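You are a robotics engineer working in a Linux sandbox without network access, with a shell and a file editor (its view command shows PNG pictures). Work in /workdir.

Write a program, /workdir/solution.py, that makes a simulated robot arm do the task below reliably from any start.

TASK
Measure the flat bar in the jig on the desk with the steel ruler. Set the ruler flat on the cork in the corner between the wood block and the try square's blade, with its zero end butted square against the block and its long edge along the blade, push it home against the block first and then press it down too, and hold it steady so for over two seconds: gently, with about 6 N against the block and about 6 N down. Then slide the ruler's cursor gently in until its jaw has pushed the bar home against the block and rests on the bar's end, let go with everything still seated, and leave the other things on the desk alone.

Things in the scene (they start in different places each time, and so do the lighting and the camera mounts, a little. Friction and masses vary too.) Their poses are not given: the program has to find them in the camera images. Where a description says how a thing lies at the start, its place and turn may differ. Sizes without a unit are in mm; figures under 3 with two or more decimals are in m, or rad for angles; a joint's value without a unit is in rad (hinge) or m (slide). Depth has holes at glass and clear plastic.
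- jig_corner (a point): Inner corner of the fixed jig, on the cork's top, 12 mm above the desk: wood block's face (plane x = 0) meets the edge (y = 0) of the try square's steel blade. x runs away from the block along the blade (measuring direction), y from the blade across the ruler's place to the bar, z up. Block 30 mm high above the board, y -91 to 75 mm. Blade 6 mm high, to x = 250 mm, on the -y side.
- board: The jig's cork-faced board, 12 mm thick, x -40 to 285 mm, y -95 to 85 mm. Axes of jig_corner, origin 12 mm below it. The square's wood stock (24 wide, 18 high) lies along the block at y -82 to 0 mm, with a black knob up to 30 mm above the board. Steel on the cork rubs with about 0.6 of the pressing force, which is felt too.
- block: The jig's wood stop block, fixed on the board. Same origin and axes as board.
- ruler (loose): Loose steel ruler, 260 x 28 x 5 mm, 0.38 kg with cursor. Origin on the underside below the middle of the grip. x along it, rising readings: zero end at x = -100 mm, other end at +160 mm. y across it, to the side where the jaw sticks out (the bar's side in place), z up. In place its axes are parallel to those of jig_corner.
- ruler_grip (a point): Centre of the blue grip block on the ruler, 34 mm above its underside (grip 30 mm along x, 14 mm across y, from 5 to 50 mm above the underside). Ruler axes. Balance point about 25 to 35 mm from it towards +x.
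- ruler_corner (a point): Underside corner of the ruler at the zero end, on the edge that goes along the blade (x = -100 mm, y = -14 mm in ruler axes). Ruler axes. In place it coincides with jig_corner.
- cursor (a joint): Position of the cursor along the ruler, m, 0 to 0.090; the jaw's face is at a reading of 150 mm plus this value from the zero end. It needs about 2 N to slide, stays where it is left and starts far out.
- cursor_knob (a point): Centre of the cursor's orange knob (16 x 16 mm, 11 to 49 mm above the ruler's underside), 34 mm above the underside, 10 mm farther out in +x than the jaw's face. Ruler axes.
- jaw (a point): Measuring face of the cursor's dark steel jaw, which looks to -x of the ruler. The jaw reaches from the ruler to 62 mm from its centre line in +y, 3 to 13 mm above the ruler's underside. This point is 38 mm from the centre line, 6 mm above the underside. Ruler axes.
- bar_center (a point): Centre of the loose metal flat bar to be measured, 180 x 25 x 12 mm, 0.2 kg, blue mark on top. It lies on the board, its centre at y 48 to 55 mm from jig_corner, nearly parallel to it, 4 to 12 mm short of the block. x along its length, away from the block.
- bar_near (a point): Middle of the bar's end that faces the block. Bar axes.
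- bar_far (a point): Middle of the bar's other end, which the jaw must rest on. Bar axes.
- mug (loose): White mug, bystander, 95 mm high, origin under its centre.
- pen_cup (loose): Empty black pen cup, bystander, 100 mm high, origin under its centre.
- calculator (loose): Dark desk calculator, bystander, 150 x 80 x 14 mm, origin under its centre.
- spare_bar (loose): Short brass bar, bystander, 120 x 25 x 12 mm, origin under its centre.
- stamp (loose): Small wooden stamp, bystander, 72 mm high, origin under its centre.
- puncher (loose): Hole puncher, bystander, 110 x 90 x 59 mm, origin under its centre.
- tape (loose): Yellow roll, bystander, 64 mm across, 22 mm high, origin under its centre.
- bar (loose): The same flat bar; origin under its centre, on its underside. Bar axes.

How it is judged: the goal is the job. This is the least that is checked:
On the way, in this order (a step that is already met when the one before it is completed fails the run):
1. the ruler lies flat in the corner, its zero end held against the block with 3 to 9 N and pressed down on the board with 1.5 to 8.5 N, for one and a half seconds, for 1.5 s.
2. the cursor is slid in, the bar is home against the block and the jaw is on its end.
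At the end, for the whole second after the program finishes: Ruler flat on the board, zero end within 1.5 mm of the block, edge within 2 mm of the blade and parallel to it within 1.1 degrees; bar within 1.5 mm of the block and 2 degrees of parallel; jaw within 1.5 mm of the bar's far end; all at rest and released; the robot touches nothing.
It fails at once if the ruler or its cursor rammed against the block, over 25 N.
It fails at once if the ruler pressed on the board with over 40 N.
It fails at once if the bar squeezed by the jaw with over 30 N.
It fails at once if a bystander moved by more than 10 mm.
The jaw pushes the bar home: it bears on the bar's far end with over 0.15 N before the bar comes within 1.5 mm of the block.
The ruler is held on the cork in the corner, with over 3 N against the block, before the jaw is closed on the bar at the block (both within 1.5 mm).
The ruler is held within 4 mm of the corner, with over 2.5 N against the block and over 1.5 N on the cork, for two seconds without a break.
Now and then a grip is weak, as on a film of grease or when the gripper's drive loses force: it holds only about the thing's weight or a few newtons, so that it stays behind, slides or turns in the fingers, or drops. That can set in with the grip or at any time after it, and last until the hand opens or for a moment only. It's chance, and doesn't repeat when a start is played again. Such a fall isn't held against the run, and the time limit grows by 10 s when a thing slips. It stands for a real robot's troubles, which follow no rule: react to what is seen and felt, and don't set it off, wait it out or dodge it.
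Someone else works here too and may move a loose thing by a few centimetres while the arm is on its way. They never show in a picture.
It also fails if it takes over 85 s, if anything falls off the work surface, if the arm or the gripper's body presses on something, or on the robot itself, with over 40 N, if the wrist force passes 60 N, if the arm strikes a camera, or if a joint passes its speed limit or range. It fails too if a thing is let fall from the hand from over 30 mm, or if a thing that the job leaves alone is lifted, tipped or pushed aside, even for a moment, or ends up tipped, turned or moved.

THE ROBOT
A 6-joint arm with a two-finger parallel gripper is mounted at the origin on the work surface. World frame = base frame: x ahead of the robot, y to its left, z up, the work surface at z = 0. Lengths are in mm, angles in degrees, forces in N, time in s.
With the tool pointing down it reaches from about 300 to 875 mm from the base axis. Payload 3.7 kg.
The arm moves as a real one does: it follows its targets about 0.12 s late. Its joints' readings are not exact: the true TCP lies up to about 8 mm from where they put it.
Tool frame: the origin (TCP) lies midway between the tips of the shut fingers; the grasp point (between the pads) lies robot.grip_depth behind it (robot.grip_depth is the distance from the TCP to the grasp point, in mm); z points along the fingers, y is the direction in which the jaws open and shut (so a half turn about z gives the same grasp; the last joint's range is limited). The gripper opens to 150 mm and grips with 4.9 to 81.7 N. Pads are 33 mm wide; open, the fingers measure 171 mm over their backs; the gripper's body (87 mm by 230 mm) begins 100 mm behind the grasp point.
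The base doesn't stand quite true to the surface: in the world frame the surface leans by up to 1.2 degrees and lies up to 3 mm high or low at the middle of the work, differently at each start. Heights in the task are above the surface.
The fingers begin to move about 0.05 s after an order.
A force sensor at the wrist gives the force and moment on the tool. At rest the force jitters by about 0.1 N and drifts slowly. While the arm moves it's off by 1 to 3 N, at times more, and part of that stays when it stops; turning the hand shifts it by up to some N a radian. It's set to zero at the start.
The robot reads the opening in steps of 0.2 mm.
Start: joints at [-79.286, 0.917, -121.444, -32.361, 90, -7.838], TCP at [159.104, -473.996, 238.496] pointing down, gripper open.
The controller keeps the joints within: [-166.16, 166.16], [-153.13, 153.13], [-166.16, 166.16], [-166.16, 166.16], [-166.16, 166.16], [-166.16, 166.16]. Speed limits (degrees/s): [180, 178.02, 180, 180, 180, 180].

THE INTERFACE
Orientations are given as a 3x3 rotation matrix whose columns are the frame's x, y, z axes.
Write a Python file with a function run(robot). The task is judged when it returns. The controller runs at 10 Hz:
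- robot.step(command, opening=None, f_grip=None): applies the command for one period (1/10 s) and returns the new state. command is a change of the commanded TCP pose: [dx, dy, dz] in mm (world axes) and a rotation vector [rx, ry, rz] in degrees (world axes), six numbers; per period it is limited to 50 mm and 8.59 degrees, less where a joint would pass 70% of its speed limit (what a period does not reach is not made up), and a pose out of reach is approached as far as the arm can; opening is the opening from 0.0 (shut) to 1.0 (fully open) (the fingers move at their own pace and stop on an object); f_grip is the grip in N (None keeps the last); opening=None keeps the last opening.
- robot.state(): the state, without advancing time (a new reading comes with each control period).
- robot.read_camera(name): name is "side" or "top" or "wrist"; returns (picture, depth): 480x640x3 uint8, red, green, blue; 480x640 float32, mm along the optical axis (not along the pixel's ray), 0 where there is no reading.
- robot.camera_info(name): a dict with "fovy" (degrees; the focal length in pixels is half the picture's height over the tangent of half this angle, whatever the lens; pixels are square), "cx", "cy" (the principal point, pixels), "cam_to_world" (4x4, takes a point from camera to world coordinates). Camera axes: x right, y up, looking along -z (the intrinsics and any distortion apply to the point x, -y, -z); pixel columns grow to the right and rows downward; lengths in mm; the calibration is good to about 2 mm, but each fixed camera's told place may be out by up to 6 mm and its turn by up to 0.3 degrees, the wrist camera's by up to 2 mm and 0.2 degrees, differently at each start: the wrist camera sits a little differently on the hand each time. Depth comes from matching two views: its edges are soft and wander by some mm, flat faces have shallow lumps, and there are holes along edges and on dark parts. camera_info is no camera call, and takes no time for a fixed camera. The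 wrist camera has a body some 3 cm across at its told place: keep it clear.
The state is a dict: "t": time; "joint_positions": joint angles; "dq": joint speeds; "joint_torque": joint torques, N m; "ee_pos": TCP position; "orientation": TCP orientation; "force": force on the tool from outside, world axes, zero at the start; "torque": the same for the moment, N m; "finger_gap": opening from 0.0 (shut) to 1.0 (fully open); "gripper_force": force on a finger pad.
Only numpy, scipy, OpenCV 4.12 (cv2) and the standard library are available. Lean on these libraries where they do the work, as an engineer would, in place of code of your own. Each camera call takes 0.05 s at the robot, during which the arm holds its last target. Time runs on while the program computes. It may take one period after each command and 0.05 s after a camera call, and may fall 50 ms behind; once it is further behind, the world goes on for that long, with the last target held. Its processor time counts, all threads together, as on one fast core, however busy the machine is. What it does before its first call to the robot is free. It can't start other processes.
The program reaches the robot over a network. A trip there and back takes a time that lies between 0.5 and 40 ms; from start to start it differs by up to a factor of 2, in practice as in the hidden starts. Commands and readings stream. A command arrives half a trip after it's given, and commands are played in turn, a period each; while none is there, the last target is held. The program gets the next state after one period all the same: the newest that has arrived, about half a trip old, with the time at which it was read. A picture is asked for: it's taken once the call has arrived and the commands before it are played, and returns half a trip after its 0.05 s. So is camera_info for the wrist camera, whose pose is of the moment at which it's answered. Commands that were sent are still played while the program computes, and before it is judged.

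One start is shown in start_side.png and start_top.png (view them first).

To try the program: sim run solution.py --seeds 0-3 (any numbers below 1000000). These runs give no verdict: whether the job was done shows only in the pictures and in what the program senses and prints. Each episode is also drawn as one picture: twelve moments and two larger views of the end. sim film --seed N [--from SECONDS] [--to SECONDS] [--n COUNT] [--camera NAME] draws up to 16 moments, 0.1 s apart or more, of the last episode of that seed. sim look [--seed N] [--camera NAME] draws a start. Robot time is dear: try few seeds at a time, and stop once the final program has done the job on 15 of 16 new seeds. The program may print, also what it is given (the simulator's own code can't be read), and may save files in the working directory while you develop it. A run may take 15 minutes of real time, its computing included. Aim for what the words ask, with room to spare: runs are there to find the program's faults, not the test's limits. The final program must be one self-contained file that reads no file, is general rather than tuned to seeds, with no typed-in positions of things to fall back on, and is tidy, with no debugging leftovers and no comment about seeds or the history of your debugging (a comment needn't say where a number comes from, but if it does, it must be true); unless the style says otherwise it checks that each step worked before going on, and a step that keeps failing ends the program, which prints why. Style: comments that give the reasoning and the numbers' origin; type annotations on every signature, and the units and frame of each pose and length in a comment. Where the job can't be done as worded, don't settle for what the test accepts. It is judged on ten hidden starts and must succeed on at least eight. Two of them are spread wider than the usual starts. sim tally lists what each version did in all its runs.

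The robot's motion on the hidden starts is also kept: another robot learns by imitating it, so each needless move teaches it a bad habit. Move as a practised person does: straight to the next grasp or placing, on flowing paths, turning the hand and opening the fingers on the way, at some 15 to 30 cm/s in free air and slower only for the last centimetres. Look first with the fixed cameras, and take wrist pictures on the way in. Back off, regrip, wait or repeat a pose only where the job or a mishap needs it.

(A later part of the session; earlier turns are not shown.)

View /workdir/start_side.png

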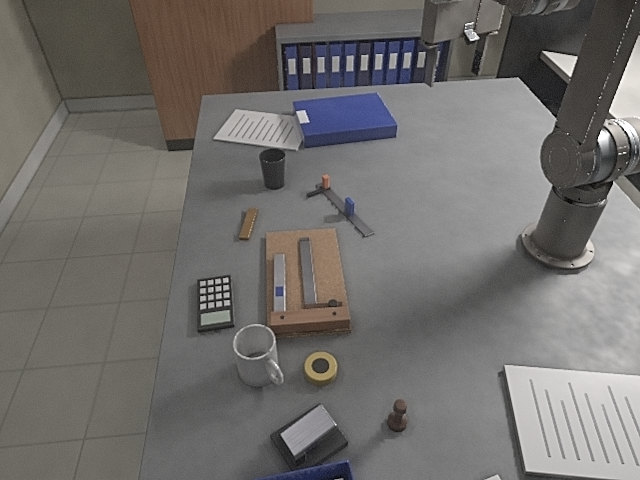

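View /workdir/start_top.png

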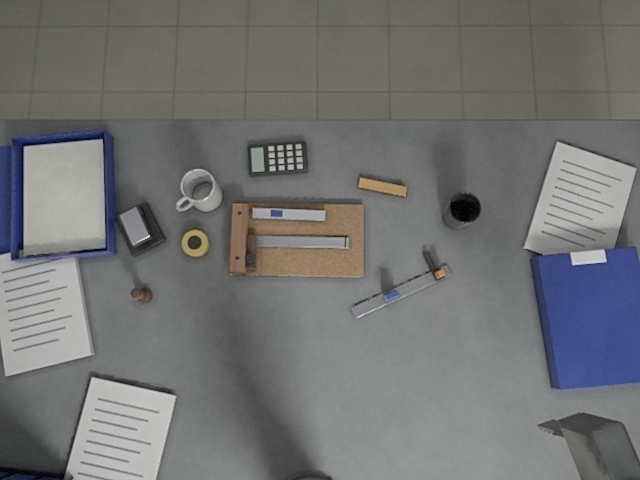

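```bash
cd /workdir; cat > ex.py <<'E'
import numpy as np, cv2, pickle
from scipy.spatial.transform import Rotation as Rot
def cloud(c):
    (rgb,d),i=c; f=240/np.tan(np.radians(i['fovy']/2)); v,u=np.mgrid[:480,:640]
    p=np.stack([(u-i['cx'])/f*d,-(v-i['cy'])/f*d,-d],-1); T=i['cam_to_world']
    return p@T[:3,:3].T+T[:3,3]
def top(c):
    P=cloud(c);q=P[::4,::4].reshape(-1,3);q=q[(abs(q[:,2])<25)]
    A=np.c_[q[:,:2],np.ones(len(q))];k=np.ones(len(q),bool)
    for t in(12,8,5,5):
        w=np.linalg.lstsq(A[k],q[k,2],rcond=None)[0];k=abs(A@w-q[:,2])<t
    H=P[...,2]-P[...,:2]@w[:2]-w[2]
    h,s,v=cv2.split(cv2.cvtColor(c[0][0],cv2.COLOR_RGB2HSV))
    n,l,st,_=cv2.connectedComponentsWithStats(((h<19)&(s>60)&(H<70)&(H>-10)).astype('u1'))
    b=1+st[1:,4].argmax();m=l==b
    (cx,cy),(a,bb),an=cv2.minAreaRect(P[m][:,:2].astype('f4'));an=np.radians(an+(90 if a<bb else 0));ex=np.array([np.cos(an),np.sin(an)])
    if (P[m&(H>30)][:,:2].mean(0)-[cx,cy])@ex>0: ex=-ex
    ey=np.array([-ex[1],ex[0]]);corner=np.array([cx,cy])-122.5*ex+5*ey
    kn=[np.median(P[(l==i)&(H>25)],0) for i in range(1,n) if i!=b and ((l==i)&(H>25)&(v>130)).sum()>15]
    n,l,st,_=cv2.connectedComponentsWithStats(((abs(h-113.)<12)&(s>80)&(H<70)&(H>25)).astype('u1'))
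    g=[np.median(P[l==i],0) for i in range(1,n) if 25<st[i,4]<250]
    g,k=[(a,b) for a in g for b in kn if 110<np.linalg.norm(a-b)<160][0]
    return w,corner,ex,g,k,(a,bb)
def run(robot):
    np.set_printoptions(precision=2,suppress=True,linewidth=170)
    s=robot.state();p=s['ee_pos'].copy();R=s['orientation'].copy();print(p);L=[];pics=[]
    def snap(n='wrist'):
        c=(robot.read_camera(n),robot.camera_info(n));pics.append((n,c,robot.state()));return c
    w,corner,ex,g,k,_=top(snap('top'));n=np.array([-w[0],-w[1],1]);n/=np.linalg.norm(n);print(w)
    def fr(e):
        x=np.array([e[0],e[1],e[:2]@w[:2]]);x/=np.linalg.norm(x);return np.c_[x,np.cross(n,x),n]
    on=lambda q,h:np.array([q[0],q[1],q[:2]@w[:2]+w[2]+h]);F=np.diag([1,-1,-1.])
    J=fr(ex)
    def st(d,r=np.zeros(3),tag='',**kw):
        nonlocal p,R
        p=p+d;R=Rot.from_rotvec(r).as_matrix()@R;s=robot.step(np.r_[d,np.degrees(r)],**kw)
        print(tag,'%.1f'%s['t'],J.T@(p-on(corner,12)),J.T@(s['ee_pos']-p),J.T@s['force'],J.T@s['torque']*10,'%.1f %.1f'%(s['finger_gap']*150,s['gripper_force']),np.degrees(J.T@Rot.from_matrix(s['orientation']@R.T).as_rotvec())) if tag else 0
        return J.T@s['force']
    def go(q,Q,N,**kw):
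        d=q-p;r=Rot.from_matrix(Q@R.T).as_rotvec();u=np.linspace(0,1,N+1);u=np.diff(3*u*u-2*u**3)
        for a in u: f=st(a*d,a*r,**kw)
        return f
    G=fr(k-g)
    go(on(g,110),G@F,22,opening=.4);go(p,R,4);c=snap()
    P=cloud(c);h,s,v=cv2.split(cv2.cvtColor(c[0][0],cv2.COLOR_RGB2HSV));m=(abs(h-113.)<12)&(s>80)&(np.linalg.norm(P-g,axis=-1)<50)
    q=P[m];zt=np.percentile(q[:,2],80);g2=q[q[:,2]>zt-4].mean(0);print(g,g2,zt,on(g,50))
    go(np.r_[g2[:2],zt-28],R,10);go(p,R,3,tag='w');snap();go(p,R,10,opening=0,f_grip=60,tag='close');snap()
    go(p+[0,0,55],R,7,tag='lift');go(p,R,3,tag='w');snap()
    go(on(corner,12)+J@[112,18,22+35],J@F,20,tag='carry');go(p,R,4,tag='w');snap();snap('top');snap('side')
    go(p-J@[0,0,17],R,5,tag='dn');go(p,R,4,tag='w');snap()
    pickle.dump(pics,open('d/e.pkl','wb'))
    f0=go(p,R,1)
    for i in range(40):
        if (st(J@[0,0,-1. if i<10 else -.5],tag='z')-f0)[2]>5:break
    go(p,R,6,tag='w');snap()
    for i in range(10): st(J@[0,0,.25],tag='up')
    f0=go(p,R,4,tag='w')
    for i in range(20):
        if (st(J@[0,-.5,0],tag='y')-f0)[1]>3:break
    go(p,R,4,tag='w');go(p+J@[0,1.5,0],R,3,tag='b')
    for i in range(50):
        if (st(J@[-.5,0,0],tag='x')-f0)[0]>3:break
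    go(p,R,8,tag='w');snap()
    for i in range(6): st(J@[0,0,-.25],tag='dn')
    go(p,R,5,tag='w');go(p,R,5,tag='open',opening=.3);snap()
    go(p+J@[np.linalg.norm(k-g),0,0],R,10);go(p,R,3);snap();go(p+J@[-60,0,100],R,10);go(p,R,3);snap();snap('top')
    pickle.dump(pics,open('d/e.pkl','wb'))
E
sim run ex.py --seeds 0; python3 -c "
import pickle,cv2,numpy as np
p=pickle.load(open('d/e.pkl','rb'));im=[c[0][0] for n,c,s in p][1:];print(len(im));im=im[:5]+im[6:13]
cv2.imwrite('a.png',np.vstack([np.hstack(im[i:i+3]) for i in range(0,12,3)])[...,::-1])"
```

View /workdir/a.png

```text
seed 0: ran (23.59 s)
  peaks (forces smoothed over 0.04 s; joint_speed as a share of its limit): {'wrist_N': 16.35, 'joint_speed': 0.37}
  printed:
    [ 159.   -473.46  237.77]
    [ 0.    0.01 -0.73]
    [ 573.05 -190.07   33.3 ] [ 571.51 -195.99   55.09] 55.7668625628894 [ 573.05 -190.07   46.96]
    w 3.9 [325.41 151.68  18.88] [ 0.22 -0.2   1.14] [ 0.67  3.51 -0.25] [ 1.15 -0.4   0.03] 59.9 0.0 [-0.12 -0.08  0.  ]
    w 4.0 [325.41 151.68  18.88] [0.39 0.19 0.8 ] [0.89 3.21 0.15] [ 1.04 -0.42  0.01] 59.9 0.0 [-0.04 -0.09  0.  ]
    w 4.1 [325.41 151.68  18.88] [0.44 0.4  0.96] [0.7  3.09 0.16] [ 1.18 -0.33 -0.02] 59.9 0.0 [-0.  -0.1  0. ]
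    close 4.3 [325.41 151.68  18.88] [0.47 0.42 0.98] [ 0.7   3.22 -0.27] [ 1.06 -0.39  0.15] 58.6 0.0 [ 0.01 -0.1   0.  ]
    close 4.4 [325.41 151.68  18.88] [0.48 0.42 0.98] [ 0.81  3.33 -0.04] [ 1.09 -0.27  0.15] 44.9 0.0 [ 0.  -0.1  0. ]
    close 4.5 [325.41 151.68  18.88] [0.49 0.42 0.98] [ 0.6   3.11 -0.02] [ 1.25 -0.26  0.09] 27.8 0.0 [ 0.  -0.1 -0. ]
    close 4.6 [325.41 151.68  18.88] [0.45 0.28 0.89] [ 0.3   2.26 -0.86] [-1.37  0.01 -0.95] 13.7 60.0 [-0.01 -0.1   0.01]
    close 4.7 [325.41 151.68  18.88] [0.47 0.27 0.88] [0.97 2.98 0.08] [ 1.83 -0.66  0.06] 13.7 60.0 [-0.01 -0.1   0.02]
    close 4.8 [325.41 151.68  18.88] [0.46 0.28 0.89] [ 0.77  3.14 -0.47] [ 1.76 -0.57 -0.11] 13.7 60.0 [-0.01 -0.1   0.02]
    close 4.9 [325.41 151.68  18.88] [0.46 0.28 0.89] [ 0.75  3.08 -0.27] [ 1.87 -0.56  0.08] 13.7 60.0 [-0.01 -0.1   0.02]
    close 5.0 [325.41 151.68  18.88] [0.47 0.28 0.89] [ 0.61  3.22 -0.44] [ 1.84 -0.59 -0.05] 13.7 60.0 [-0.01 -0.1   0.01]
    close 5.1 [325.41 151.68  18.88] [0.47 0.28 0.88] [0.73 2.75 0.97] [ 0.56 -0.47  0.16] 13.7 60.0 [-0.01 -0.1   0.02]
    close 5.2 [325.41 151.68  18.88] [0.47 0.28 0.88] [0.4  2.35 1.8 ] [-0.62 -0.31 -0.03] 13.7 60.0 [-0.01 -0.1   0.02]
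    lift 5.4 [325.37 151.67  21.93] [ 0.5   0.28 -2.17] [0.69 2.14 2.02] [-0.69 -0.2   0.12] 13.7 60.0 [-0.01 -0.1   0.02]
    lift 5.5 [325.28 151.64  29.78] [ 0.4  -0.77 -9.72] [ 1.11  3.44 -3.97] [1.52 1.14 0.07] 13.7 60.0 [-0.21 -0.06  0.01]
    lift 5.6 [325.15 151.6   40.52] [  0.25  -2.15 -15.59] [ 0.42  1.84 -4.41] [ 0.88  1.34 -0.03] 13.7 60.0 [-0.42 -0.03  0.01]
    lift 5.7 [325.01 151.56  52.23] [  0.41  -1.17 -16.41] [ 0.47  3.54 -2.78] [ 1.4   1.23 -0.01] 13.7 60.0 [-0.26 -0.05  0.01]
    lift 5.8 [324.88 151.52  62.97] [  0.58   0.08 -14.31] [ 1.93  4.06 -2.68] [1.4  1.26 0.04] 13.7 60.0 [-0.05 -0.09  0.02]
    lift 5.9 [324.78 151.5   70.83] [  0.59   0.44 -10.62] [ 1.94  3.43 -2.49] [1.32 1.1  0.19] 13.7 60.0 [ 0.04 -0.1   0.02]
    lift 6.0 [324.75 151.49  73.87] [ 0.57  0.68 -4.61] [-0.28  3.83 -2.89] [1.1  1.06 0.1 ] 13.7 60.0 [ 0.09 -0.11  0.02]
    w 6.1 [324.75 151.49  73.87] [0.54 0.83 0.23] [ 0.4   3.48 -3.24] [1.33 1.22 0.09] 13.7 60.0 [ 0.12 -0.11  0.02]
    w 6.2 [324.75 151.49  73.87] [0.46 0.37 0.79] [ 0.96  3.28 -4.1 ] [1.32 1.18 0.01] 13.7 60.0 [ 0.02 -0.1   0.02]
    w 6.3 [324.75 151.49  73.87] [0.41 0.08 0.57] [ 1.1   3.24 -3.94] [1.36 1.13 0.05] 13.7 60.0 [-0.04 -0.09  0.01]
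    carry 6.5 [323.2  150.52  73.75] [1.95 1.02 0.67] [ 0.5   3.31 -3.93] [1.34 1.14 0.01] 13.7 60.0 [-0.05 -0.09 -0.04]
    carry 6.6 [318.79 147.75  73.4 ] [6.   3.37 0.79] [ 1.68  3.52 -3.98] [1.7  0.27 0.09] 13.7 60.0 [-0.08 -0.08 -0.2 ]
    carry 6.7 [311.82 143.38  72.85] [9.69 5.49 0.87] [ 1.1   4.67 -3.19] [1.78 0.48 0.17] 13.7 60.0 [-0.09 -0.08 -0.31]
    carry 6.8 [302.62 137.6   72.12] [12.48  7.3   1.19] [ 1.73  3.27 -3.89] [1.57 0.59 0.1 ] 13.7 60.0 [-0.08 -0.09 -0.36]
    carry 6.9 [291.5  130.63  71.24] [14.8   8.97  1.6 ] [ 1.5   2.8  -2.02] [1.58 0.6  0.17] 13.7 60.0 [-0.06 -0.1  -0.38]
    carry 7.0 [278.79 122.65  70.23] [16.81 10.42  1.92] [ 0.84  3.34 -3.24] [ 1.47  0.69 -0.02] 13.7 60.0 [-0.04 -0.1  -0.41]
    carry 7.1 [264.8  113.88  69.12] [18.55 11.61  2.14] [ 0.39  3.6  -2.77] [1.42 0.89 0.01] 13.7 60.0 [-0.03 -0.11 -0.44]
    carry 7.2 [249.86 104.5   67.93] [19.93 12.52  2.28] [ 1.17  2.71 -3.45] [1.45 1.13 0.07] 13.7 60.0 [-0.03 -0.12 -0.47]
    carry 7.3 [234.28  94.72  66.7 ] [20.89 13.18  2.38] [ 0.95  3.04 -4.15] [ 1.39  0.91 -0.04] 13.7 60.0 [-0.02 -0.12 -0.49]
    carry 7.4 [218.37  84.74  65.44] [21.43 13.57  2.43] [ 0.33  2.68 -2.23] [ 1.4   1.13 -0.12] 13.7 60.0 [-0.02 -0.11 -0.5 ]
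    carry 7.5 [202.47  74.77  64.18] [21.56 13.68  2.44] [ 0.61  2.68 -3.38] [1.24 1.28 0.21] 13.7 60.0 [-0.02 -0.11 -0.5 ]
    carry 7.6 [186.89  64.99  62.94] [21.28 13.53  2.42] [ 0.35  2.83 -4.54] [1.11 1.35 0.07] 13.7 60.0 [-0.02 -0.1  -0.5 ]
    carry 7.7 [171.94  55.61  61.75] [20.56 13.06  2.36] [ 0.08  2.52 -4.66] [1.06 1.27 0.19] 13.7 60.0 [-0.02 -0.1  -0.47]
    carry 7.8 [157.95  46.83  60.64] [19.4  12.3   2.28] [-0.57  3.04 -3.53] [1.08 1.43 0.08] 13.7 60.0 [-0.02 -0.1  -0.44]
    carry 7.9 [145.24  38.86  59.64] [17.84 11.31  2.16] [-0.78  2.41 -2.87] [1.04 1.59 0.03] 13.7 60.0 [-0.02 -0.1  -0.4 ]
    carry 8.0 [134.13  31.88  58.75] [15.89 10.11  2.  ] [ 1.01  1.97 -3.76] [0.86 1.59 0.08] 13.7 60.0 [-0.02 -0.1  -0.35]
    carry 8.1 [124.92  26.11  58.03] [13.52  8.6   1.79] [ 0.04  2.81 -3.07] [0.83 1.78 0.05] 13.7 60.0 [-0.02 -0.1  -0.3 ]
    carry 8.2 [117.96  21.74  57.47] [10.71  6.82  1.56] [ 0.04  1.72 -3.53] [ 0.72  1.78 -0.03] 13.7 60.0 [-0.02 -0.1  -0.23]
    carry 8.3 [113.54  18.97  57.12] [7.47 4.75 1.29] [ 0.38  3.39 -3.72] [0.65 1.91 0.03] 13.7 60.0 [-0.02 -0.1  -0.15]
    carry 8.4 [112.  18.  57.] [3.81 2.42 1.  ] [ 0.51  2.67 -3.17] [0.64 1.93 0.02] 13.7 60.0 [-0.02 -0.1  -0.06]
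    w 8.5 [112.  18.  57.] [1.27 0.81 0.8 ] [ 0.05  2.85 -3.8 ] [ 0.86  1.74 -0.07] 13.7 60.0 [-0.02 -0.1  -0.  ]
    w 8.6 [112.  18.  57.] [0.7  0.49 0.79] [ 0.52  2.9  -3.7 ] [1.06 1.41 0.01] 13.7 60.0 [-0.01 -0.1  -0.01]
    w 8.7 [112.  18.  57.] [0.69 0.51 0.81] [ 0.49  3.07 -3.82] [ 1.08  1.34 -0.02] 13.7 60.0 [-0.   -0.1  -0.03]
    w 8.8 [112.  18.  57.] [0.7  0.45 0.79] [ 0.6   3.06 -3.71] [1.1  1.28 0.06] 13.7 60.0 [-0.   -0.1  -0.03]
    dn 9.2 [112.    18.    55.23] [0.49 0.35 2.57] [ 0.5   3.01 -3.84] [ 0.94  1.34 -0.08] 13.7 60.0 [ 0.01 -0.09 -0.01]
    dn 9.3 [112.    18.    51.02] [0.29 0.98 6.69] [ 0.72  2.86 -3.02] [ 0.95  1.13 -0.14] 13.7 60.0 [ 0.16 -0.06  0.  ]
    dn 9.4 [112.    18.    45.98] [0.25 1.06 8.47] [ 0.01  2.94 -3.29] [ 1.06  1.31 -0.01] 13.7 60.0 [ 0.17 -0.05  0.  ]
    dn 9.5 [112.    18.    41.77] [0.41 0.47 7.19] [ 0.89  2.85 -3.28] [ 1.08  1.25 -0.03] 13.7 60.0 [ 0.04 -0.09  0.  ]
    dn 9.6 [112.  18.  40.] [ 0.56 -0.07  3.77] [ 0.35  3.3  -4.12] [1.06 1.25 0.07] 13.7 60.0 [-0.07 -0.11 -0.  ]
    w 9.7 [112.  18.  40.] [ 0.63 -0.29  0.82] [ 1.01  3.27 -3.88] [1.05 1.16 0.09] 13.7 60.0 [-0.13 -0.13 -0.  ]
    w 9.8 [112.  18.  40.] [ 0.55 -0.03  0.4 ] [ 0.83  2.99 -3.64] [1.04 1.35 0.17] 13.7 60.0 [-0.08 -0.11 -0.  ]
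    w 9.9 [112.  18.  40.] [0.49 0.17 0.57] [ 0.81  2.52 -3.76] [1.05 1.27 0.04] 13.7 60.0 [-0.03 -0.1  -0.  ]
    w 10.0 [112.  18.  40.] [0.48 0.19 0.58] [ 0.77  3.01 -3.53] [ 1.12  1.06 -0.05] 13.7 60.0 [-0.03 -0.1  -0.  ]
    z 10.3 [112.  18.  39.] [0.47 0.24 1.62] [ 0.65  2.5  -4.  ] [ 0.66  1.19 -0.02] 13.7 60.0 [-0.02 -0.1   0.  ]
    z 10.4 [112.  18.  38.] [0.35 0.72 2.76] [ 0.9   2.83 -3.38] [1.07 1.33 0.12] 13.7 60.0 [ 0.08 -0.08  0.  ]
    z 10.5 [112.  18.  37.] [0.39 0.6  2.7 ] [ 0.07  3.16 -3.48] [0.96 1.39 0.18] 13.7 60.0 [ 0.06 -0.08  0.  ]
    z 10.6 [112.  18.  36.] [0.46 0.36 2.34] [ 0.91  2.77 -3.64] [0.98 1.28 0.18] 13.7 60.0 [ 0.01 -0.09 -0.01]
    z 10.7 [112.  18.  35.] [0.5  0.29 2.16] [ 0.61  3.3  -3.18] [1.06 1.22 0.18] 13.7 60.0 [-0.01 -0.1  -0.01]
    z 10.8 [112.  18.  34.] [0.48 0.27 2.11] [ 0.71  2.56 -3.25] [1.12 1.38 0.13] 13.7 60.0 [-0.01 -0.1  -0.  ]
    z 10.9 [112.  18.  33.] [0.44 0.26 2.1 ] [ 0.76  2.7  -3.59] [0.87 1.31 0.11] 13.7 60.0 [-0.01 -0.1   0.  ]
    z 11.0 [112.  18.  32.] [0.44 0.25 2.09] [ 0.33  2.8  -3.68] [0.98 1.38 0.06] 13.7 60.0 [-0.01 -0.1   0.01]
    z 11.1 [112.  18.  31.] [0.45 0.25 2.08] [ 0.31  3.05 -3.9 ] [0.8  1.24 0.11] 13.7 60.0 [-0.01 -0.1  -0.  ]
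    z 11.2 [112.  18.  30.] [0.46 0.25 2.08] [ 0.57  2.18 -3.8 ] [1.   1.34 0.02] 13.7 60.0 [-0.01 -0.1  -0.  ]
    z 11.3 [112.   18.   29.5] [0.47 0.23 1.59] [ 0.59  2.67 -3.65] [1.08 1.31 0.08] 13.7 60.0 [-0.02 -0.1   0.  ]
    z 11.4 [112.  18.  29.] [0.38 0.53 1.68] [1.   1.45 0.27] [-1.3   2.12  0.04] 13.7 60.0 [ 0.04 -0.08  0.  ]
    z 11.5 [112.   18.   28.5] [0.28 0.96 2.14] [1.14 0.39 4.61] [-4.16  1.14 -0.1 ] 13.7 60.0 [ 0.11 -0.07  0.  ]
    w 11.6 [112.   18.   28.5] [0.18 1.36 2.12] [ 1.11 -0.58  9.06] [-6.75  0.29 -0.35] 13.7 60.0 [ 0.18 -0.05 -0.01]
    w 11.7 [112.   18.   28.5] [0.15 1.51 2.12] [ 1.54 -0.68  9.42] [-6.89 -0.06 -0.5 ] 13.7 60.0 [ 0.21 -0.04 -0.01]
    w 11.8 [112.   18.   28.5] [0.15 1.51 2.11] [ 1.35 -0.55  8.95] [-6.82 -0.14 -0.44] 13.7 60.0 [ 0.21 -0.04 -0.01]
    w 11.9 [112.   18.   28.5] [0.15 1.51 2.11] [ 1.5  -0.75  9.19] [-6.96  0.05 -0.42] 13.7 60.0 [ 0.21 -0.04 -0.01]
    w 12.0 [112.   18.   28.5] [0.15 1.52 2.11] [ 1.09 -0.77  8.96] [-6.98 -0.01 -0.3 ] 13.7 60.0 [ 0.21 -0.04 -0.01]
    w 12.1 [112.   18.   28.5] [0.15 1.51 2.11] [ 1.44 -0.25  9.03] [-6.94 -0.1  -0.53] 13.7 60.0 [ 0.21 -0.04 -0.01]
    up 12.3 [112.    18.    28.75] [0.14 1.51 1.87] [ 1.48 -0.41  8.86] [-6.99 -0.2  -0.46] 13.7 60.0 [ 0.21 -0.04 -0.01]
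    up 12.4 [112.  18.  29.] [0.15 1.52 1.61] [ 1.1  -0.67  8.64] [-6.82 -0.16 -0.42] 13.7 60.0 [ 0.21 -0.04 -0.01]
    up 12.5 [112.    18.    29.25] [0.15 1.52 1.36] [ 1.19 -0.76  9.23] [-6.97 -0.04 -0.45] 13.7 60.0 [ 0.21 -0.04 -0.01]
    up 12.6 [112.   18.   29.5] [0.15 1.51 1.12] [1.   0.14 8.45] [-5.03  0.64 -0.48] 13.7 60.0 [ 0.21 -0.04 -0.01]
    up 12.7 [112.    18.    29.75] [0.18 1.42 0.88] [-0.08  4.64  3.2 ] [ 6.79  3.56 -0.01] 13.7 60.0 [ 0.19 -0.05 -0.01]
    up 12.8 [112.  18.  30.] [0.27 1.04 0.63] [0.01 4.44 3.41] [6.78 3.37 0.38] 13.7 60.0 [ 0.12 -0.07 -0.01]
    up 12.9 [112.    18.    30.25] [0.37 0.59 0.41] [-0.07  4.07  2.38] [5.65 3.71 0.02] 13.7 60.0 [ 0.04 -0.08 -0.01]
    up 13.0 [112.   18.   30.5] [0.46 0.23 0.18] [0.21 4.09 0.88] [ 4.55  3.75 -0.04] 13.7 60.0 [-0.02 -0.1  -0.01]
    up 13.1 [112.    18.    30.75] [ 0.53 -0.07 -0.04] [ 0.21  3.85 -1.14] [ 3.28  3.69 -0.21] 13.7 60.0 [-0.08 -0.11 -0.01]
    up 13.2 [112.  18.  31.] [ 0.59 -0.3  -0.21] [ 0.34  3.2  -2.41] [ 2.09  2.59 -0.1 ] 13.7 60.0 [-0.11 -0.12 -0.01]
    w 13.3 [112.  18.  31.] [ 0.63 -0.45 -0.07] [ 0.49  2.87 -4.05] [0.95 1.22 0.18] 13.7 60.0 [-0.13 -0.13 -0.01]
    w 13.4 [112.  18.  31.] [ 0.61 -0.38  0.13] [ 0.44  3.02 -3.79] [1.08 1.21 0.06] 13.7 60.0 [-0.12 -0.12 -0.01]
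    w 13.5 [112.  18.  31.] [ 0.6  -0.32  0.25] [ 0.73  2.66 -3.74] [ 0.99  1.4  -0.01] 13.7 60.0 [-0.1  -0.12 -0.01]
    w 13.6 [112.  18.  31.] [ 0.6  -0.3   0.31] [ 0.67  2.93 -3.91] [1.07 1.34 0.04] 13.7 60.0 [-0.1  -0.12 -0.01]
    y 13.7 [112.   17.5  31. ] [0.58 0.23 0.38] [ 0.42  2.76 -3.69] [1.07 1.36 0.06] 13.7 60.0 [-0.09 -0.12 -0.01]
    y 13.8 [112.  17.  31.] [0.56 0.75 0.51] [ 0.57  2.88 -3.52] [1.25 1.42 0.02] 13.7 60.0 [-0.08 -0.11 -0.01]
    y 13.9 [112.   16.5  31. ] [0.5  0.9  0.62] [ 0.53  2.59 -3.59] [1.19 1.25 0.09] 13.7 60.0 [-0.05 -0.11  0.01]
    y 14.0 [112.  16.  31.] [0.49 0.86 0.65] [ 0.64  2.27 -3.07] [0.97 1.32 0.01] 13.7 60.0 [-0.04 -0.11  0.02]
    y 14.1 [112.   15.5  31. ] [0.48 0.86 0.67] [ 0.3   2.87 -3.51] [1.01 1.26 0.15] 13.7 60.0 [-0.03 -0.1   0.02]
    y 14.2 [112.  15.  31.] [0.48 0.88 0.7 ] [ 0.25  2.55 -3.67] [ 1.05  1.37 -0.15] 13.7 60.0 [-0.03 -0.1   0.02]
    y 14.3 [112.   14.5  31. ] [0.47 0.9  0.71] [ 0.61  2.88 -3.62] [1.  1.2 0.1] 13.7 60.0 [-0.02 -0.1   0.01]
    y 14.4 [112.  14.  31.] [0.47 0.91 0.72] [ 0.67  2.87 -3.47] [ 0.88  1.39 -0.01] 13.7 60.0 [-0.02 -0.1   0.01]
    y 14.5 [112.   13.5  31. ] [0.47 0.9  0.72] [ 0.56  2.92 -3.6 ] [1.06 1.29 0.19] 13.7 60.0 [-0.02 -0.1   0.  ]
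    y 14.6 [112.  13.  31.] [0.47 0.91 0.73] [ 0.67  2.95 -3.5 ] [0.94 1.28 0.1 ] 13.7 60.0 [-0.02 -0.1   0.  ]
    y 14.7 [112.   12.5  31. ] [0.49 0.98 0.77] [ 0.5   3.82 -4.12] [ 3.61  1.34 -0.77] 13.7 60.0 [-0.01 -0.1  -0.01]
    y 14.8 [112.  12.  31.] [0.52 1.38 1.  ] [ 0.55  5.32 -4.02] [ 7.22  1.18 -1.4 ] 13.7 60.0 [ 0.05 -0.11 -0.02]
    y 14.9 [112.   11.5  31. ] [0.53 1.82 1.28] [ 0.65  7.19 -4.59] [12.76  1.09 -1.4 ] 13.7 60.0 [ 0.11 -0.1  -0.02]
    w 15.0 [112.   11.5  31. ] [0.54 1.76 1.53] [ 0.39  9.07 -4.75] [18.08  1.38 -1.57] 13.7 60.0 [ 0.16 -0.1  -0.03]
    w 15.1 [112.   11.5  31. ] [0.55 1.75 1.65] [ 0.51  9.27 -4.68] [18.49  1.41 -1.34] 13.7 60.0 [ 0.18 -0.1  -0.03]
    w 15.2 [112.   11.5  31. ] [0.54 1.75 1.67] [ 0.43  9.33 -4.68] [18.72  1.37 -1.25] 13.7 60.0 [ 0.18 -0.1  -0.03]
    w 15.3 [112.   11.5  31. ] [0.54 1.75 1.66] [ 0.56  9.52 -4.93] [18.63  1.4  -1.29] 13.7 60.0 [ 0.18 -0.1  -0.03]
    b 15.4 [112.    11.89  31.  ] [0.54 1.37 1.67] [ 0.47  9.28 -4.84] [18.5   1.29 -1.41] 13.7 60.0 [ 0.19 -0.1  -0.03]
    b 15.5 [112.    12.61  31.  ] [0.54 0.64 1.66] [ 0.6   9.32 -4.96] [18.52  1.19 -1.38] 13.7 60.0 [ 0.18 -0.1  -0.03]
    b 15.6 [112.  13.  31.] [0.51 0.3  1.67] [ 1.11  6.36 -3.01] [10.45  0.41 -1.39] 13.7 60.0 [ 0.18 -0.1  -0.03]
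    x 15.7 [111.5  13.   31. ] [0.99 0.34 1.53] [ 0.72  5.97 -3.31] [ 7.87  0.95 -1.48] 13.7 60.0 [ 0.12 -0.11 -0.03]
    x 15.8 [111.  13.  31.] [1.33 0.37 1.45] [ 0.84  5.15 -3.89] [ 7.05  0.36 -1.62] 13.7 60.0 [ 0.08 -0.11 -0.02]
    x 15.9 [110.5  13.   31. ] [1.33 0.38 1.28] [ 0.94  5.32 -3.48] [ 7.16  0.41 -1.78] 13.7 60.0 [ 0.06 -0.11 -0.  ]
    x 16.0 [110.  13.  31.] [1.27 0.39 1.09] [ 0.57  5.15 -3.69] [ 7.93  0.31 -1.87] 13.7 60.0 [ 0.04 -0.11 -0.  ]
    x 16.1 [109.5  13.   31. ] [1.24 0.39 0.96] [ 0.98  5.61 -3.44] [ 8.4   0.11 -2.04] 13.7 60.0 [ 0.02 -0.11 -0.  ]
    x 16.2 [109.  13.  31.] [1.22 0.39 0.89] [ 1.03  5.65 -3.56] [ 8.82 -0.06 -1.8 ] 13.7 60.0 [ 0.01 -0.11 -0.  ]
    x 16.3 [108.5  13.   31. ] [1.21 0.39 0.85] [ 1.18  5.99 -3.61] [ 9.51 -0.12 -2.09] 13.7 60.0 [ 0.01 -0.11 -0.  ]
    x 16.4 [108.  13.  31.] [1.2  0.39 0.83] [ 1.57  5.82 -3.9 ] [ 9.81 -0.27 -2.02] 13.7 60.0 [ 0.01 -0.11 -0.  ]
    x 16.5 [107.5  13.   31. ] [1.19 0.39 0.82] [ 0.94  6.04 -3.77] [10.27 -0.23 -2.19] 13.7 60.0 [ 0.01 -0.11 -0.  ]
    x 16.6 [107.  13.  31.] [1.19 0.39 0.82] [ 1.15  6.24 -3.83] [10.64 -0.28 -2.06] 13.7 60.0 [ 0.01 -0.11 -0.  ]
    x 16.7 [106.5  13.   31. ] [1.37 0.39 0.8 ] [ 3.36  6.01 -2.48] [ 9.75 -5.76 -1.83] 13.7 60.0 [ 0.01 -0.13 -0.01]
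    x 16.8 [106.  13.  31.] [1.82 0.39 0.74] [ 5.26  5.91 -2.26] [  9.51 -10.34  -1.33] 13.7 60.0 [ 0.01 -0.19 -0.02]
    w 16.9 [106.  13.  31.] [1.78 0.4  0.67] [ 6.34  5.93 -2.22] [  9.31 -13.4   -1.  ] 13.7 60.0 [ 0.   -0.25 -0.03]
    w 17.0 [106.  13.  31.] [1.76 0.39 0.64] [ 6.9   5.87 -2.08] [  9.19 -14.24  -1.  ] 13.7 60.0 [ 0.   -0.27 -0.04]
    w 17.1 [106.  13.  31.] [1.76 0.4  0.64] [ 6.64  5.6  -2.12] [  9.04 -14.26  -0.87] 13.7 60.0 [ 0.   -0.27 -0.04]
    w 17.2 [106.  13.  31.] [1.77 0.39 0.64] [ 6.78  5.84 -1.95] [  8.93 -14.32  -0.77] 13.7 60.0 [ 0.   -0.27 -0.04]
    w 17.3 [106.  13.  31.] [1.77 0.4  0.64] [ 6.69  5.79 -2.05] [  9.11 -14.26  -0.82] 13.7 60.0 [ 0.   -0.27 -0.04]
    w 17.4 [106.  13.  31.] [1.77 0.4  0.64] [ 6.93  5.96 -1.95] [  8.96 -14.48  -0.77] 13.7 60.0 [ 0.   -0.27 -0.04]
    w 17.5 [106.  13.  31.] [1.76 0.4  0.64] [ 6.52  5.67 -1.95] [  8.89 -14.35  -0.86] 13.7 60.0 [ 0.   -0.27 -0.04]
    w 17.6 [106.  13.  31.] [1.76 0.4  0.64] [ 7.03  5.63 -1.87] [  9.04 -14.46  -0.92] 13.7 60.0 [ 0.   -0.27 -0.04]
    dn 17.8 [106.    13.    30.75] [1.76 0.4  0.89] [ 6.96  5.87 -1.88] [  8.98 -14.44  -0.87] 13.7 60.0 [ 0.   -0.27 -0.04]
    dn 17.9 [106.   13.   30.5] [1.76 0.39 0.97] [ 6.28  6.7  -2.09] [ 11.46 -13.28  -0.83] 13.7 60.0 [-0.01 -0.27 -0.04]
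    dn 18.0 [106.    13.    30.25] [1.77 0.39 0.93] [ 5.88  7.43 -2.04] [ 14.22 -12.46  -0.8 ] 13.7 60.0 [-0.04 -0.28 -0.04]
    dn 18.1 [106.  13.  30.] [1.81 0.41 0.95] [7.97 5.35 0.62] [  7.57 -14.98  -0.64] 13.7 60.0 [-0.04 -0.29 -0.04]
    dn 18.2 [106.    13.    29.75] [1.84 0.48 1.06] [9.95 2.89 3.74] [  1.13 -16.94   0.08] 13.7 60.0 [-0.03 -0.3  -0.04]
    dn 18.3 [106.   13.   29.5] [1.86 0.6  1.21] [11.05  0.86  6.71] [ -4.6  -19.01   1.63] 13.7 60.0 [-0.01 -0.3  -0.04]
    w 18.4 [106.   13.   29.5] [1.88 0.67 1.15] [11.74 -1.37 10.52] [ -9.91 -20.69   3.02] 13.7 60.0 [ 0.01 -0.3  -0.04]
    w 18.5 [106.   13.   29.5] [1.88 0.68 1.14] [12.34 -1.62 10.38] [-10.19 -20.58   2.99] 13.7 60.0 [ 0.02 -0.3  -0.04]
    w 18.6 [106.   13.   29.5] [1.88 0.68 1.15] [12.35 -1.47 10.48] [-10.09 -20.48   2.94] 13.7 60.0 [ 0.02 -0.3  -0.04]
    w 18.7 [106.   13.   29.5] [1.88 0.68 1.15] [12.17 -1.65 10.48] [ -9.96 -20.55   2.99] 13.7 60.0 [ 0.02 -0.3  -0.04]
    w 18.8 [106.   13.   29.5] [1.88 0.68 1.15] [12.03 -1.61 10.41] [ -9.96 -20.55   2.98] 13.7 60.0 [ 0.02 -0.3  -0.04]
    open 18.9 [106.   13.   29.5] [1.3  0.49 1.06] [-0.03  2.81 -0.12] [ 0.89 -0.58  0.1 ] 15.0 0.0 [-0.01 -0.2  -0.03]
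    open 19.0 [106.   13.   29.5] [-0.03 -0.13  0.62] [ 0.69  3.09 -0.19] [ 0.84 -0.22 -0.01] 28.7 0.0 [-0.11 -0.03  0.03]
    open 19.1 [106.   13.   29.5] [-0.08 -0.04  0.59] [ 0.65  2.8  -0.1 ] [ 0.93 -0.18  0.07] 42.4 0.0 [-0.08 -0.05  0.05]
    open 19.2 [106.   13.   29.5] [-0.03  0.1   0.67] [0.86 2.81 0.35] [ 1.08 -0.04 -0.04] 44.7 0.0 [-0.05 -0.07  0.05]
    open 19.3 [106.   13.   29.5] [0.01 0.2  0.73] [0.62 2.67 0.04] [ 1.17 -0.2   0.1 ] 44.9 0.0 [-0.03 -0.08  0.05]
seed 0 drawn, picture: /workdir/pics/film_13_0.png
1 run
14
```

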